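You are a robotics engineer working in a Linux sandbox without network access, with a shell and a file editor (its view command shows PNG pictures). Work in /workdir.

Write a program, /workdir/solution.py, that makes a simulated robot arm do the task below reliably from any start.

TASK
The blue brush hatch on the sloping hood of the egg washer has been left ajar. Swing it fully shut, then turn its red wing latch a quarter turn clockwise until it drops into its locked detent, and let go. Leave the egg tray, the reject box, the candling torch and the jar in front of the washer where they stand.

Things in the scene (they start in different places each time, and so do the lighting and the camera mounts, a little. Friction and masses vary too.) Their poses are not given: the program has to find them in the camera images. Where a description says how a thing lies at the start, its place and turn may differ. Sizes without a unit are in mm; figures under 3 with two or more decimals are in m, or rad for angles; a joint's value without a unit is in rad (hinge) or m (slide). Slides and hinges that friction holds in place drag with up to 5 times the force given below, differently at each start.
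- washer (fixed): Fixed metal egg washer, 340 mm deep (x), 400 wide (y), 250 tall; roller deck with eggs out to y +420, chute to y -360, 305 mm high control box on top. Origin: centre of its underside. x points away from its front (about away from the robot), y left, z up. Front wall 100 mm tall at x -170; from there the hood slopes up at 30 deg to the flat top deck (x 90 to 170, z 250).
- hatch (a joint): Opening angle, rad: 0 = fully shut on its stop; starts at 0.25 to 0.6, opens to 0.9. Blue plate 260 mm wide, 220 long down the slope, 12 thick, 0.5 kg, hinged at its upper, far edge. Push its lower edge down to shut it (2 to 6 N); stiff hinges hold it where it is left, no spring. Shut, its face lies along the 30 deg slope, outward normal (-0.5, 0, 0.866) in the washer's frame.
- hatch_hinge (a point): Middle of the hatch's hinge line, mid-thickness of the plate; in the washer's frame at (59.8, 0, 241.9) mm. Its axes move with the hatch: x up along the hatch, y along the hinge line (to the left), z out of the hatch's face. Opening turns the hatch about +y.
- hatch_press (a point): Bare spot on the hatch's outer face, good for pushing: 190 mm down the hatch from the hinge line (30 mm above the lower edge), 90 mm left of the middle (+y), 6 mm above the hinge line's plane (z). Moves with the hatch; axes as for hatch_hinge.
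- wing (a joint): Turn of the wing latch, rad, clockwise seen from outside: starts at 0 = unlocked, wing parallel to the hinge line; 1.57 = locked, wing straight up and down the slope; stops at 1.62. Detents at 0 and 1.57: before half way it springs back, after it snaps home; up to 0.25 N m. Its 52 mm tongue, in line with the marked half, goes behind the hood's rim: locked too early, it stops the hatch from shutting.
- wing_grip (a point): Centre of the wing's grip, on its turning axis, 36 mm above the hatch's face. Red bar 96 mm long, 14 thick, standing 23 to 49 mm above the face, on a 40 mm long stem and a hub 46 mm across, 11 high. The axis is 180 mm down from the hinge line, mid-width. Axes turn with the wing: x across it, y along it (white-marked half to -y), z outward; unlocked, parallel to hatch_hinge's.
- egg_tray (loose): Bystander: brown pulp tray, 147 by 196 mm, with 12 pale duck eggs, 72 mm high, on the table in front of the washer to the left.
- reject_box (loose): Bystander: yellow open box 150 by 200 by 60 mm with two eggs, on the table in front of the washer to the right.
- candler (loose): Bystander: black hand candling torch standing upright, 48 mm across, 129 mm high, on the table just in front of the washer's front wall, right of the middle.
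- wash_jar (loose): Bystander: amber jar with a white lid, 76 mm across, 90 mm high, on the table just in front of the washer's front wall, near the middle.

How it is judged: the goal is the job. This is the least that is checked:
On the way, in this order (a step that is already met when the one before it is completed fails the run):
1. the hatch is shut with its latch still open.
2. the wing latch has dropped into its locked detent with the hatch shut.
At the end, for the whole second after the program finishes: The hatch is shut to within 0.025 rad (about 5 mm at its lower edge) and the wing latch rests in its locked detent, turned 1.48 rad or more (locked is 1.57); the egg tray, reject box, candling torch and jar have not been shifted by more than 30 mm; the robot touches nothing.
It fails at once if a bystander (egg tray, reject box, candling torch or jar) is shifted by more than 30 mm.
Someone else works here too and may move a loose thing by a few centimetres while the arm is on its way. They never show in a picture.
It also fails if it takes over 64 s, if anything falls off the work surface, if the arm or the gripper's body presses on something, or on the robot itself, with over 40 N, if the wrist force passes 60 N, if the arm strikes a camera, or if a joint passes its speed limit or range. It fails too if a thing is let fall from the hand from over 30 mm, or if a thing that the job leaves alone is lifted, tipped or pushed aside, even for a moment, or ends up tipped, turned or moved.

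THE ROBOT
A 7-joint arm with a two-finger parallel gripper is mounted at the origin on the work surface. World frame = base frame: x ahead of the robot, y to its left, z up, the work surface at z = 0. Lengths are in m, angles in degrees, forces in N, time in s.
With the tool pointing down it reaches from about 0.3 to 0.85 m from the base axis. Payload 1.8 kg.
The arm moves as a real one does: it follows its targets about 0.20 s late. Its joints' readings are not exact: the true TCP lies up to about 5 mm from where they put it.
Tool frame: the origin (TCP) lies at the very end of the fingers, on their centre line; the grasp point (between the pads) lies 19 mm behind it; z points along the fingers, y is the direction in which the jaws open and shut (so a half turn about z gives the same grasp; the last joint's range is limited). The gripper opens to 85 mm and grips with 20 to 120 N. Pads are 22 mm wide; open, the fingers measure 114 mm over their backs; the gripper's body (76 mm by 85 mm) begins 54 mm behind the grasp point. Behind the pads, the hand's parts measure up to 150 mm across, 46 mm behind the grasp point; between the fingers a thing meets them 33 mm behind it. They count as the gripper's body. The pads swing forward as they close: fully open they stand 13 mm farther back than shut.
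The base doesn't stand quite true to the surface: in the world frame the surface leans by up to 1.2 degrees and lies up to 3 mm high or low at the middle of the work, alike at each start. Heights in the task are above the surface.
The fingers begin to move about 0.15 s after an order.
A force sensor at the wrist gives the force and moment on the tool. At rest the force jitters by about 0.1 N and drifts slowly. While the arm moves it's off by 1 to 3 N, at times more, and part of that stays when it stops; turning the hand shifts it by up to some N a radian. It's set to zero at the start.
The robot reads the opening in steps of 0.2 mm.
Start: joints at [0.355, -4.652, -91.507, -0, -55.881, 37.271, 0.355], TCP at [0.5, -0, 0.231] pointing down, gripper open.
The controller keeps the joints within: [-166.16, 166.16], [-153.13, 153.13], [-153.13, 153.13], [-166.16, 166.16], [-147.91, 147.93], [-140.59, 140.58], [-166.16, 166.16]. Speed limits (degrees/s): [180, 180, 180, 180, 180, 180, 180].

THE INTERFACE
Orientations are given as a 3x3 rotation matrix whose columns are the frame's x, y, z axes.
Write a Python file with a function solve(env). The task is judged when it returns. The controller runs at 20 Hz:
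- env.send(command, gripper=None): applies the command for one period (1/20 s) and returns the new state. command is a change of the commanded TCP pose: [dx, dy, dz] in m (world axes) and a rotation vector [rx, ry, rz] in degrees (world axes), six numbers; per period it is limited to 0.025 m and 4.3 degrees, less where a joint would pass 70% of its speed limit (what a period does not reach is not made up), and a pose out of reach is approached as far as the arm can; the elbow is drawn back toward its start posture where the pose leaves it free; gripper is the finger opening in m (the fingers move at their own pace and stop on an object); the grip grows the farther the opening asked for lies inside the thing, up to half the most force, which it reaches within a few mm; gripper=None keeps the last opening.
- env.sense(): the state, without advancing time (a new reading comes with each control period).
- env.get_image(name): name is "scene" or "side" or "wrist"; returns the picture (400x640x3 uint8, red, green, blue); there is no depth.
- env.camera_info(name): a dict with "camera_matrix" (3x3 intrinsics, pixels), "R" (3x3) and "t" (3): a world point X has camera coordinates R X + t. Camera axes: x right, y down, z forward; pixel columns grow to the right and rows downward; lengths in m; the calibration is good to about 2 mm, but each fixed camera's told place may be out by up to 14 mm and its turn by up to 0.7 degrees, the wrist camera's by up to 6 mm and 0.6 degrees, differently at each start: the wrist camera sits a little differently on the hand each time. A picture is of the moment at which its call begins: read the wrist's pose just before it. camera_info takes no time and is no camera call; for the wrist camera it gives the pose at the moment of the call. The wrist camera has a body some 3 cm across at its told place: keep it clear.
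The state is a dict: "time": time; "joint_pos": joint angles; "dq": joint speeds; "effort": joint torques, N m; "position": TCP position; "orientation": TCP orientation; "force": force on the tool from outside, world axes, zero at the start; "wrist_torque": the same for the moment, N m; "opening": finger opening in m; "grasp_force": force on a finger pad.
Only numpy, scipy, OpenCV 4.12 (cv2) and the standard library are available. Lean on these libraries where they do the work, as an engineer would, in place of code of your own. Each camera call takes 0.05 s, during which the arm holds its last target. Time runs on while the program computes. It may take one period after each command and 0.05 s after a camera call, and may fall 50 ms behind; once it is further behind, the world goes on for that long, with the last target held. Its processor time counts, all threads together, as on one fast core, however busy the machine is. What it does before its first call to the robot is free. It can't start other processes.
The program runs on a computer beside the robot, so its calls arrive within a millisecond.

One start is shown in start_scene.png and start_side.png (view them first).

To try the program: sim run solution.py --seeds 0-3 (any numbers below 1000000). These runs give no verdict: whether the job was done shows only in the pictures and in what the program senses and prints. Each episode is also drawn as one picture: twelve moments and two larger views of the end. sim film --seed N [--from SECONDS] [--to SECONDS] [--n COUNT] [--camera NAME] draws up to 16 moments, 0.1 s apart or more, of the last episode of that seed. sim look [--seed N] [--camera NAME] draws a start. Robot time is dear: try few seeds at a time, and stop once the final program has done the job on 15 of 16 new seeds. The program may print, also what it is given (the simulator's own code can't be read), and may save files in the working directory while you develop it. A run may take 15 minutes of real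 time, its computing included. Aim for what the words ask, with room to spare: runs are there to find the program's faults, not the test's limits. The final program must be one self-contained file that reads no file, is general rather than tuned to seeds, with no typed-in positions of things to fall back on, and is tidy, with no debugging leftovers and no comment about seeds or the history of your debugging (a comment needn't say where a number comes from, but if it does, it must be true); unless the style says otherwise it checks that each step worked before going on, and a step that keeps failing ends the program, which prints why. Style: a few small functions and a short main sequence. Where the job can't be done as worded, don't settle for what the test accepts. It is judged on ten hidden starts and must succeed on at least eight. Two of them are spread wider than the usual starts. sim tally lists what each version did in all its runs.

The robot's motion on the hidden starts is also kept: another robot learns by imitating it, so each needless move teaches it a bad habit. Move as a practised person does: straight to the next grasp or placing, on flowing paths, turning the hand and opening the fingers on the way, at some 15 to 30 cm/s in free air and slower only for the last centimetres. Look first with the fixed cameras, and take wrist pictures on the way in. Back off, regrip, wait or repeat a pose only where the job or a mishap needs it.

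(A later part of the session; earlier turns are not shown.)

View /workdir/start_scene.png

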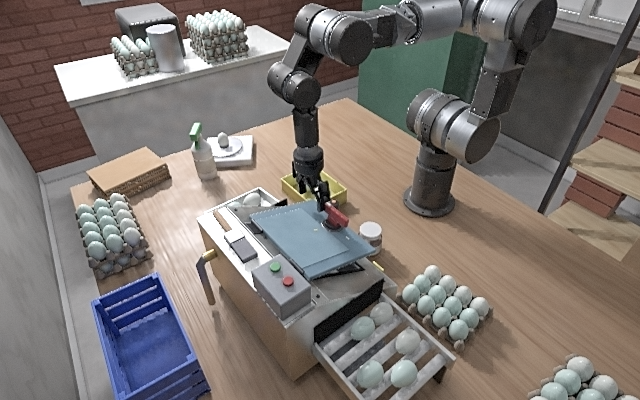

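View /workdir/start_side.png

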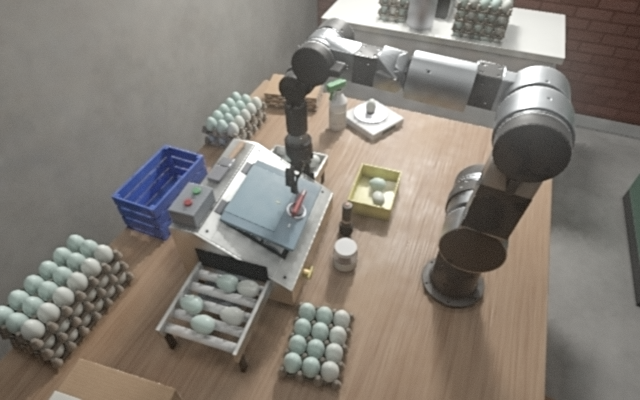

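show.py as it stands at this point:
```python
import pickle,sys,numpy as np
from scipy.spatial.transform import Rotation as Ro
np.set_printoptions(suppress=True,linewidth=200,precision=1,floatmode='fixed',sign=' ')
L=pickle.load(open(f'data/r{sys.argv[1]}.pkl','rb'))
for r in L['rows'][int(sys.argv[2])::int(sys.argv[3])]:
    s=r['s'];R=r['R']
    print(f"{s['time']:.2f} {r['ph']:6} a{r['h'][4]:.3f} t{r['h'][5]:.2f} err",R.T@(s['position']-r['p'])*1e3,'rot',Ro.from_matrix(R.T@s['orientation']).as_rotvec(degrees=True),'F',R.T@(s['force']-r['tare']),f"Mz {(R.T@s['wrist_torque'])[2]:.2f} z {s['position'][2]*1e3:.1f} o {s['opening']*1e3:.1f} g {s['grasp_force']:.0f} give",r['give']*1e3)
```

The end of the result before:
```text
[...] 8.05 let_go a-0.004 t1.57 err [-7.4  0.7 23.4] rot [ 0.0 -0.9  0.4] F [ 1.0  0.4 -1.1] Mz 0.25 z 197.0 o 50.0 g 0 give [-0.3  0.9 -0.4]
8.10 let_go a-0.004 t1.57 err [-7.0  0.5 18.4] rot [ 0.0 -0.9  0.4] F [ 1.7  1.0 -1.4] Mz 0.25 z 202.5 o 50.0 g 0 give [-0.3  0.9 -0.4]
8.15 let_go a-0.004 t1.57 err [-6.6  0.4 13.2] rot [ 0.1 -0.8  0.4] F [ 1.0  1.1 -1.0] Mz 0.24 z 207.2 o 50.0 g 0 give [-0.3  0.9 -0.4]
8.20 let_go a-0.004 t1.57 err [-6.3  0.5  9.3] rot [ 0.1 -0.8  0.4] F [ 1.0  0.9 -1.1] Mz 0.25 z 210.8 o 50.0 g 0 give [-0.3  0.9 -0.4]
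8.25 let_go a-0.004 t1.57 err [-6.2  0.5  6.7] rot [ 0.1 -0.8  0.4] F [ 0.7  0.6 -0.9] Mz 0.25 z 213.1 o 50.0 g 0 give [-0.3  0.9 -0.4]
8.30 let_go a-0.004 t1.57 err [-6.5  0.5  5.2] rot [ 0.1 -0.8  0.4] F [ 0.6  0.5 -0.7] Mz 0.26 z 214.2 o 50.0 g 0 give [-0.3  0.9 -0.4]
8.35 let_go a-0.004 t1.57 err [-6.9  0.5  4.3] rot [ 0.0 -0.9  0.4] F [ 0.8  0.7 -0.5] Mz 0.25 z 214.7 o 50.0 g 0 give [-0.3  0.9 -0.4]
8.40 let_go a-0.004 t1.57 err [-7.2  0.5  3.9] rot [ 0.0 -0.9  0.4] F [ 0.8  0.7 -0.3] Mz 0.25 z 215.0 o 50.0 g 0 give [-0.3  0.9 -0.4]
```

View /workdir/pics/film_11_2.png

```bash
cd /workdir; python3 show.py 3 46 2
```

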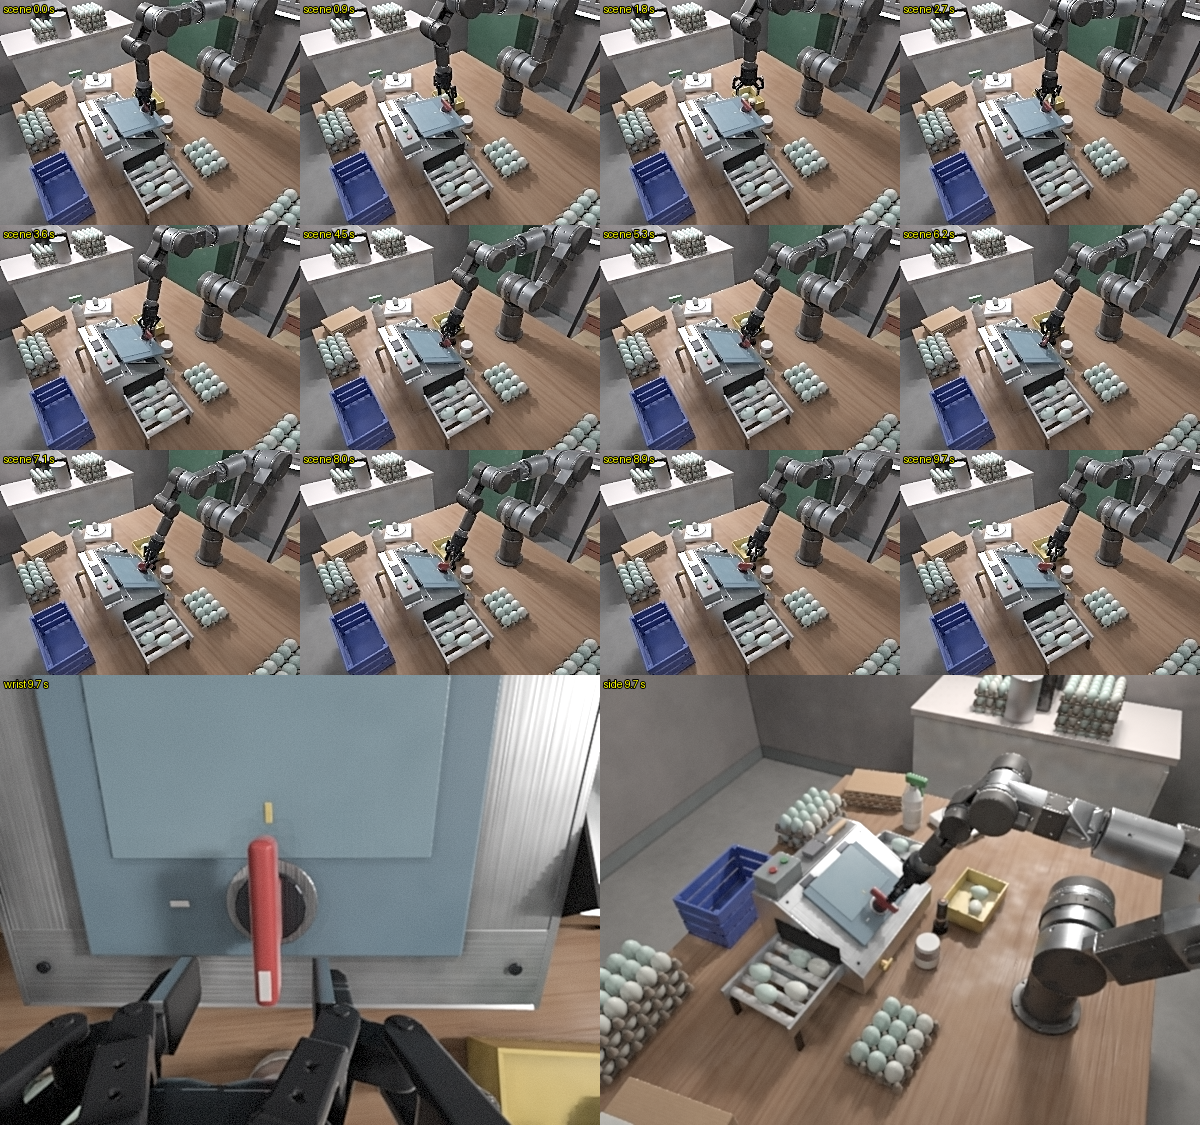

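```text
2.55 reach  a0.263 t-0.06 err [  0.3   1.9 -23.0] rot [-0.3 -0.1  0.2] F [-0.1 -1.0 -0.4] Mz -0.01 z 253.3 o 50.0 g 0 give [ 0.0  0.0  0.0]
2.65 reach  a0.263 t-0.06 err [  0.5  -0.2 -17.5] rot [ 0.0 -0.1 -0.0] F [ 0.3 -0.7  1.5] Mz -0.00 z 240.8 o 50.0 g 0 give [ 0.0  0.0  0.0]
2.75 reach  a0.263 t-0.06 err [  0.3  -0.4 -11.8] rot [ 0.1 -0.0 -0.0] F [-0.0 -0.7  0.7] Mz -0.00 z 231.5 o 50.0 g 0 give [ 0.0  0.0  0.0]
2.85 grip   a0.263 t-0.06 err [ 0.1 -0.5 -5.8] rot [ 0.1 -0.0 -0.0] F [ 0.4  0.4 -0.3] Mz 0.01 z 225.1 o 50.0 g 0 give [ 0.0  0.0  0.0]
2.95 grip   a0.263 t-0.06 err [-0.0 -0.4 -2.4] rot [ 0.1 -0.0 -0.0] F [ 0.1 -0.2 -0.0] Mz -0.01 z 221.9 o 50.0 g 0 give [ 0.0  0.0  0.0]
3.05 grip   a0.263 t-0.06 err [-0.1  0.1 -1.5] rot [-0.0 -0.0 -0.0] F [ 0.1  0.3 -0.1] Mz -0.01 z 221.1 o 36.9 g 0 give [ 0.0  0.0  0.0]
3.15 grip   a0.263 t-0.06 err [-0.1  0.3 -1.1] rot [-0.0 -0.0 -0.0] F [ 0.0  0.4 -0.1] Mz 0.00 z 220.8 o 21.7 g 0 give [ 0.0  0.0  0.0]
3.25 grip   a0.263 t-0.06 err [-0.1 -1.2 -0.5] rot [ 0.2 -0.0  0.1] F [ 0.3 -1.6 -1.6] Mz 0.27 z 219.9 o 13.2 g 63 give [-0.0 -0.0 -0.0]
3.35 shut   a0.251 t-0.06 err [-0.2 -0.9 -2.5] rot [ 0.9  0.0  0.1] F [ 0.4 -1.4 -2.4] Mz 0.26 z 219.6 o 13.2 g 63 give [-0.0 -0.0 -0.0]
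3.45 shut   a0.223 t-0.06 err [-0.2 -0.5 -5.2] rot [ 2.3  0.1  0.1] F [ 0.2 -3.7 -5.8] Mz 0.26 z 217.3 o 13.2 g 63 give [-0.0 -0.0 -0.0]
3.55 shut   a0.179 t-0.06 err [-0.2  0.3 -9.4] rot [ 3.9  0.3  0.2] F [ 0.6 -4.3 -7.6] Mz 0.16 z 213.4 o 13.2 g 62 give [-0.1 -0.0 -0.0]
3.65 shut   a0.129 t-0.06 err [ -0.4   1.0 -13.1] rot [ 5.0  0.4  0.2] F [ 1.1 -3.7 -7.4] Mz 0.12 z 208.2 o 13.2 g 61 give [-0.2  0.0 -0.1]
3.75 shut   a0.086 t-0.06 err [ -0.5   1.1 -13.6] rot [ 5.2  0.4  0.2] F [ 1.9 -3.8 -7.3] Mz 0.07 z 200.8 o 13.2 g 61 give [-0.2  0.0 -0.1]
3.85 shut   a0.061 t-0.06 err [ -0.6   0.3 -10.3] rot [ 4.0  0.3  0.2] F [ 1.0 -3.3 -6.4] Mz 0.04 z 193.1 o 13.2 g 61 give [-0.3  0.1 -0.1]
3.95 shut   a0.048 t-0.06 err [-0.6 -0.5 -6.6] rot [ 2.8  0.2  0.2] F [ 1.0 -2.1 -5.7] Mz 0.03 z 187.0 o 13.2 g 60 give [-0.3  0.1 -0.1]
4.05 shut   a0.040 t-0.06 err [-0.6 -1.1 -3.8] rot [ 1.8  0.2  0.2] F [ 0.9 -2.4 -5.8] Mz 0.03 z 182.9 o 13.2 g 60 give [-0.3  0.1 -0.1]
4.15 shut   a0.034 t-0.06 err [-0.7 -1.3 -2.4] rot [ 1.3  0.1  0.2] F [ 0.8 -2.5 -4.9] Mz 0.06 z 180.6 o 13.2 g 60 give [-0.3  0.1 -0.1]
4.25 shut   a0.028 t-0.06 err [-0.7 -1.4 -1.9] rot [ 1.1  0.1  0.2] F [ 0.6 -2.7 -5.1] Mz 0.06 z 179.0 o 13.2 g 61 give [-0.3  0.1 -0.1]
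4.35 shut   a0.022 t-0.06 err [-0.7 -1.5 -1.6] rot [ 1.0  0.1  0.1] F [ 0.1 -3.2 -5.1] Mz 0.06 z 177.7 o 13.2 g 61 give [-0.3  0.1 -0.1]
4.45 shut   a0.016 t-0.06 err [-0.7 -1.5 -1.5] rot [ 1.0  0.1  0.1] F [ 0.2 -2.9 -5.6] Mz 0.05 z 176.5 o 13.2 g 61 give [-0.3  0.1 -0.1]
4.55 shut   a0.010 t-0.06 err [-0.7 -1.5 -1.5] rot [ 0.9  0.1  0.1] F [ 0.4 -2.8 -5.4] Mz 0.04 z 175.5 o 13.2 g 61 give [-0.3  0.1 -0.1]
4.65 shut   a0.004 t-0.06 err [-0.7 -1.5 -1.5] rot [ 0.9  0.1  0.1] F [ 0.5 -2.8 -5.5] Mz 0.04 z 174.4 o 13.2 g 61 give [-0.3  0.1 -0.1]
4.75 shut   a-0.002 t-0.06 err [-0.7 -1.6 -1.5] rot [ 0.9  0.0  0.1] F [ 0.2 -2.7 -5.4] Mz 0.05 z 173.4 o 13.2 g 61 give [-0.3  0.1 -0.1]
4.85 shut   a-0.008 t-0.06 err [-0.7 -1.6 -1.5] rot [ 0.9  0.0  0.1] F [ 0.6 -3.1 -5.3] Mz 0.03 z 172.4 o 13.2 g 61 give [-0.3  0.1 -0.1]
4.95 shut   a-0.014 t-0.06 err [-0.8 -1.6 -1.5] rot [ 0.9  0.0  0.1] F [ 0.3 -3.3 -5.7] Mz 0.03 z 171.4 o 13.2 g 60 give [-0.3  0.1 -0.1]
5.05 shut   a-0.020 t-0.06 err [-0.8 -1.5 -1.9] rot [ 1.0  0.0  0.1] F [ 0.4 -3.6 -6.7] Mz 0.03 z 170.7 o 13.2 g 61 give [-0.3  0.1 -0.1]
5.15 shut   a-0.026 t-0.06 err [-0.8 -1.2 -2.9] rot [ 1.0  0.0  0.1] F [  0.7  -4.2 -19.4] Mz 0.04 z 170.6 o 13.2 g 62 give [-0.4  0.1 -0.1]
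5.25 shut   a-0.032 t-0.06 err [-0.9 -1.0 -3.9] rot [ 1.1  0.0  0.2] F [  1.1  -5.0 -28.3] Mz 0.06 z 170.6 o 13.2 g 64 give [-0.4  0.1 -0.2]
5.35 lock   a-0.020 t0.00 err [-1.0 -1.1 -1.6] rot [ 0.1 -0.1 -3.2] F [  1.1  -6.1 -36.6] Mz 0.04 z 170.5 o 13.2 g 65 give [-0.5  0.1 -0.3]
5.45 lock   a-0.020 t0.03 err [-1.1 -0.9 -1.6] rot [ 0.1 -0.1 -3.8] F [  1.0  -6.0 -36.3] Mz -0.01 z 170.5 o 13.2 g 65 give [-0.7  0.1 -0.4]
5.55 lock   a-0.020 t0.09 err [-1.1 -0.6 -1.6] rot [ 0.1 -0.1 -5.3] F [  0.5  -5.7 -34.5] Mz -0.29 z 170.5 o 13.2 g 63 give [-0.9  0.2 -0.5]
5.65 lock   a-0.020 t0.17 err [-1.2 -0.4 -1.6] rot [ 0.1 -0.1 -7.3] F [  0.8  -4.6 -33.7] Mz -0.30 z 170.5 o 13.2 g 63 give [-1.0  0.2 -0.5]
5.75 lock   a-0.020 t0.27 err [-1.3 -0.2 -1.6] rot [ 0.1 -0.1 -9.3] F [  0.6  -4.5 -33.4] Mz -0.30 z 170.5 o 13.2 g 63 give [-1.1  0.2 -0.6]
5.85 lock   a-0.020 t0.39 err [-1.3 -0.0 -1.6] rot [  0.1  -0.1 -11.2] F [ -0.4  -5.3 -33.2] Mz -0.29 z 170.4 o 13.2 g 63 give [-1.2  0.3 -0.6]
5.95 lock   a-0.020 t0.51 err [-1.2  0.3 -1.6] rot [  0.1  -0.2 -12.8] F [ -1.0  -5.1 -33.2] Mz -0.30 z 170.4 o 13.2 g 63 give [-1.3  0.3 -0.7]
6.05 lock   a-0.020 t0.65 err [-1.1  0.6 -1.6] rot [  0.1  -0.2 -13.9] F [ -2.3  -5.3 -33.1] Mz -0.28 z 170.4 o 13.2 g 63 give [-1.4  0.4 -0.8]
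6.15 lock   a-0.020 t0.79 err [-1.0  0.8 -1.6] rot [  0.1  -0.2 -14.7] F [ -3.3  -5.5 -28.7] Mz -0.25 z 170.4 o 13.2 g 62 give [-1.6  0.4 -0.9]
6.25 lock   a-0.020 t0.92 err [-0.7  1.1 -1.7] rot [  0.1  -0.2 -15.0] F [ -3.8  -5.7 -25.7] Mz -0.21 z 170.5 o 13.2 g 62 give [-1.8  0.5 -1.0]
6.35 lock   a-0.020 t1.06 err [-0.4  1.3 -1.7] rot [  0.0  -0.2 -14.9] F [ -4.4  -5.9 -25.4] Mz -0.19 z 170.4 o 13.2 g 62 give [-1.9  0.5 -1.1]
6.45 lock   a-0.020 t1.18 err [-0.1  1.5 -1.7] rot [ -0.0  -0.2 -14.4] F [ -5.0  -4.2 -25.5] Mz -0.15 z 170.4 o 13.2 g 62 give [-2.1  0.6 -1.2]
6.55 lock   a-0.020 t1.30 err [ 0.3  1.5 -1.7] rot [ -0.0  -0.2 -13.4] F [ -5.7  -4.2 -25.3] Mz -0.11 z 170.4 o 13.2 g 62 give [-2.3  0.7 -1.3]
6.65 lock   a-0.020 t1.40 err [ 0.6  1.6 -1.7] rot [ -0.1  -0.1 -12.1] F [ -5.4  -3.1 -24.6] Mz -0.07 z 170.4 o 13.2 g 62 give [-2.5  0.8 -1.4]
6.75 lock   a-0.020 t1.48 err [ 0.9  1.6 -1.7] rot [ -0.1  -0.1 -10.3] F [ -4.8  -2.1 -24.5] Mz -0.05 z 170.4 o 13.2 g 62 give [-2.6  0.8 -1.5]
6.85 lock   a-0.020 t1.54 err [ 1.1  1.5 -1.7] rot [-0.1 -0.1 -8.2] F [ -5.7  -1.1 -24.0] Mz -0.03 z 170.4 o 13.2 g 62 give [-2.7  0.9 -1.6]
6.95 lock   a-0.020 t1.57 err [ 1.3  1.5 -1.7] rot [-0.1 -0.0 -5.6] F [ -5.3  -0.8 -23.7] Mz -0.02 z 170.4 o 13.2 g 62 give [-2.9  0.9 -1.7]
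7.05 lock   a-0.020 t1.57 err [ 1.4  1.5 -1.7] rot [-0.1 -0.0 -2.8] F [ -4.5  -0.4 -23.6] Mz -0.01 z 170.4 o 13.2 g 62 give [-3.0  0.9 -1.7]
7.15 lock   a-0.020 t1.57 err [ 1.5  1.5 -1.7] rot [-0.1 -0.0 -1.2] F [ -4.4  -0.2 -23.9] Mz -0.09 z 170.4 o 13.2 g 62 give [-3.1  0.9 -1.8]
7.25 lock   a-0.020 t1.57 err [ 1.5  1.4 -1.7] rot [-0.1 -0.0 -0.6] F [ -4.0   0.0 -23.2] Mz -0.24 z 170.4 o 13.2 g 61 give [-3.1  0.9 -1.8]
7.35 let_go a-0.020 t1.57 err [ 1.5  1.4 -1.7] rot [-0.1 -0.0 -0.3] F [ -4.4   0.2 -22.2] Mz -0.27 z 170.4 o 13.2 g 61 give [-3.1  0.9 -1.8]
7.45 let_go a-0.020 t1.57 err [ 2.8  0.5 -0.3] rot [ 0.1  0.3 -0.0] F [ 4.3 -1.5  0.9] Mz 0.01 z 169.8 o 19.2 g 0 give [-3.1  0.9 -1.8]
7.55 let_go a-0.020 t1.57 err [ 1.7  0.6  0.1] rot [ 0.0  0.2  0.1] F [ 1.5 -0.4  0.5] Mz -0.00 z 169.0 o 33.9 g 0 give [-3.1  0.9 -1.8]
7.65 let_go a-0.020 t1.57 err [ 1.4  0.2  0.1] rot [ 0.1  0.2  0.1] F [ 1.4 -0.1  0.0] Mz 0.01 z 168.8 o 48.6 g 0 give [-3.1  0.9 -1.8]
7.75 let_go a-0.020 t1.57 err [ 1.6 -0.3  4.4] rot [ 0.1  0.2  0.0] F [ 1.2 -0.3 -0.0] Mz 0.03 z 169.0 o 50.0 g 0 give [-3.1  0.9 -1.8]
7.85 let_go a-0.020 t1.57 err [ 0.2 -0.5 14.6] rot [ 0.1  0.1  0.0] F [ 0.7  0.3  0.5] Mz 0.02 z 169.1 o 50.0 g 0 give [-3.1  0.9 -1.8]
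7.95 let_go a-0.020 t1.57 err [-1.0 -0.2 22.7] rot [ 0.0 -0.1  0.0] F [ 0.9 -0.2 -0.1] Mz 0.02 z 173.8 o 50.0 g 0 give [-3.1  0.9 -1.8]
8.05 let_go a-0.020 t1.57 err [-2.1 -0.0 26.5] rot [ 0.0 -0.1 -0.0] F [ 1.1  0.2  0.2] Mz 0.01 z 182.4 o 50.0 g 0 give [-3.1  0.9 -1.8]
8.15 let_go a-0.020 t1.57 err [-2.7  0.1 24.5] rot [-0.0 -0.2 -0.0] F [ 0.7  0.1 -0.0] Mz 0.01 z 193.3 o 50.0 g 0 give [-3.1  0.9 -1.8]
8.25 let_go a-0.020 t1.57 err [-0.4 -0.2 15.4] rot [ 0.0  0.0 -0.0] F [ 0.6 -0.6 -0.5] Mz 0.01 z 206.1 o 50.0 g 0 give [-3.1  0.9 -1.8]
8.35 let_go a-0.020 t1.57 err [ 1.2 -0.3  5.8] rot [ 0.0  0.2 -0.0] F [ 1.4 -0.1 -0.6] Mz 0.01 z 215.1 o 50.0 g 0 give [-3.1  0.9 -1.8]
8.45 let_go a-0.020 t1.57 err [ 0.6 -0.2  2.1] rot [ 0.0  0.1 -0.0] F [ 0.8 -0.1 -0.2] Mz -0.00 z 218.0 o 50.0 g 0 give [-3.1  0.9 -1.8]
8.55 let_go a-0.020 t1.57 err [-0.5  0.1  1.2] rot [-0.0 -0.1 -0.0] F [ 0.7  0.1  0.2] Mz -0.00 z 218.2 o 50.0 g 0 give [-3.1  0.9 -1.8]
```

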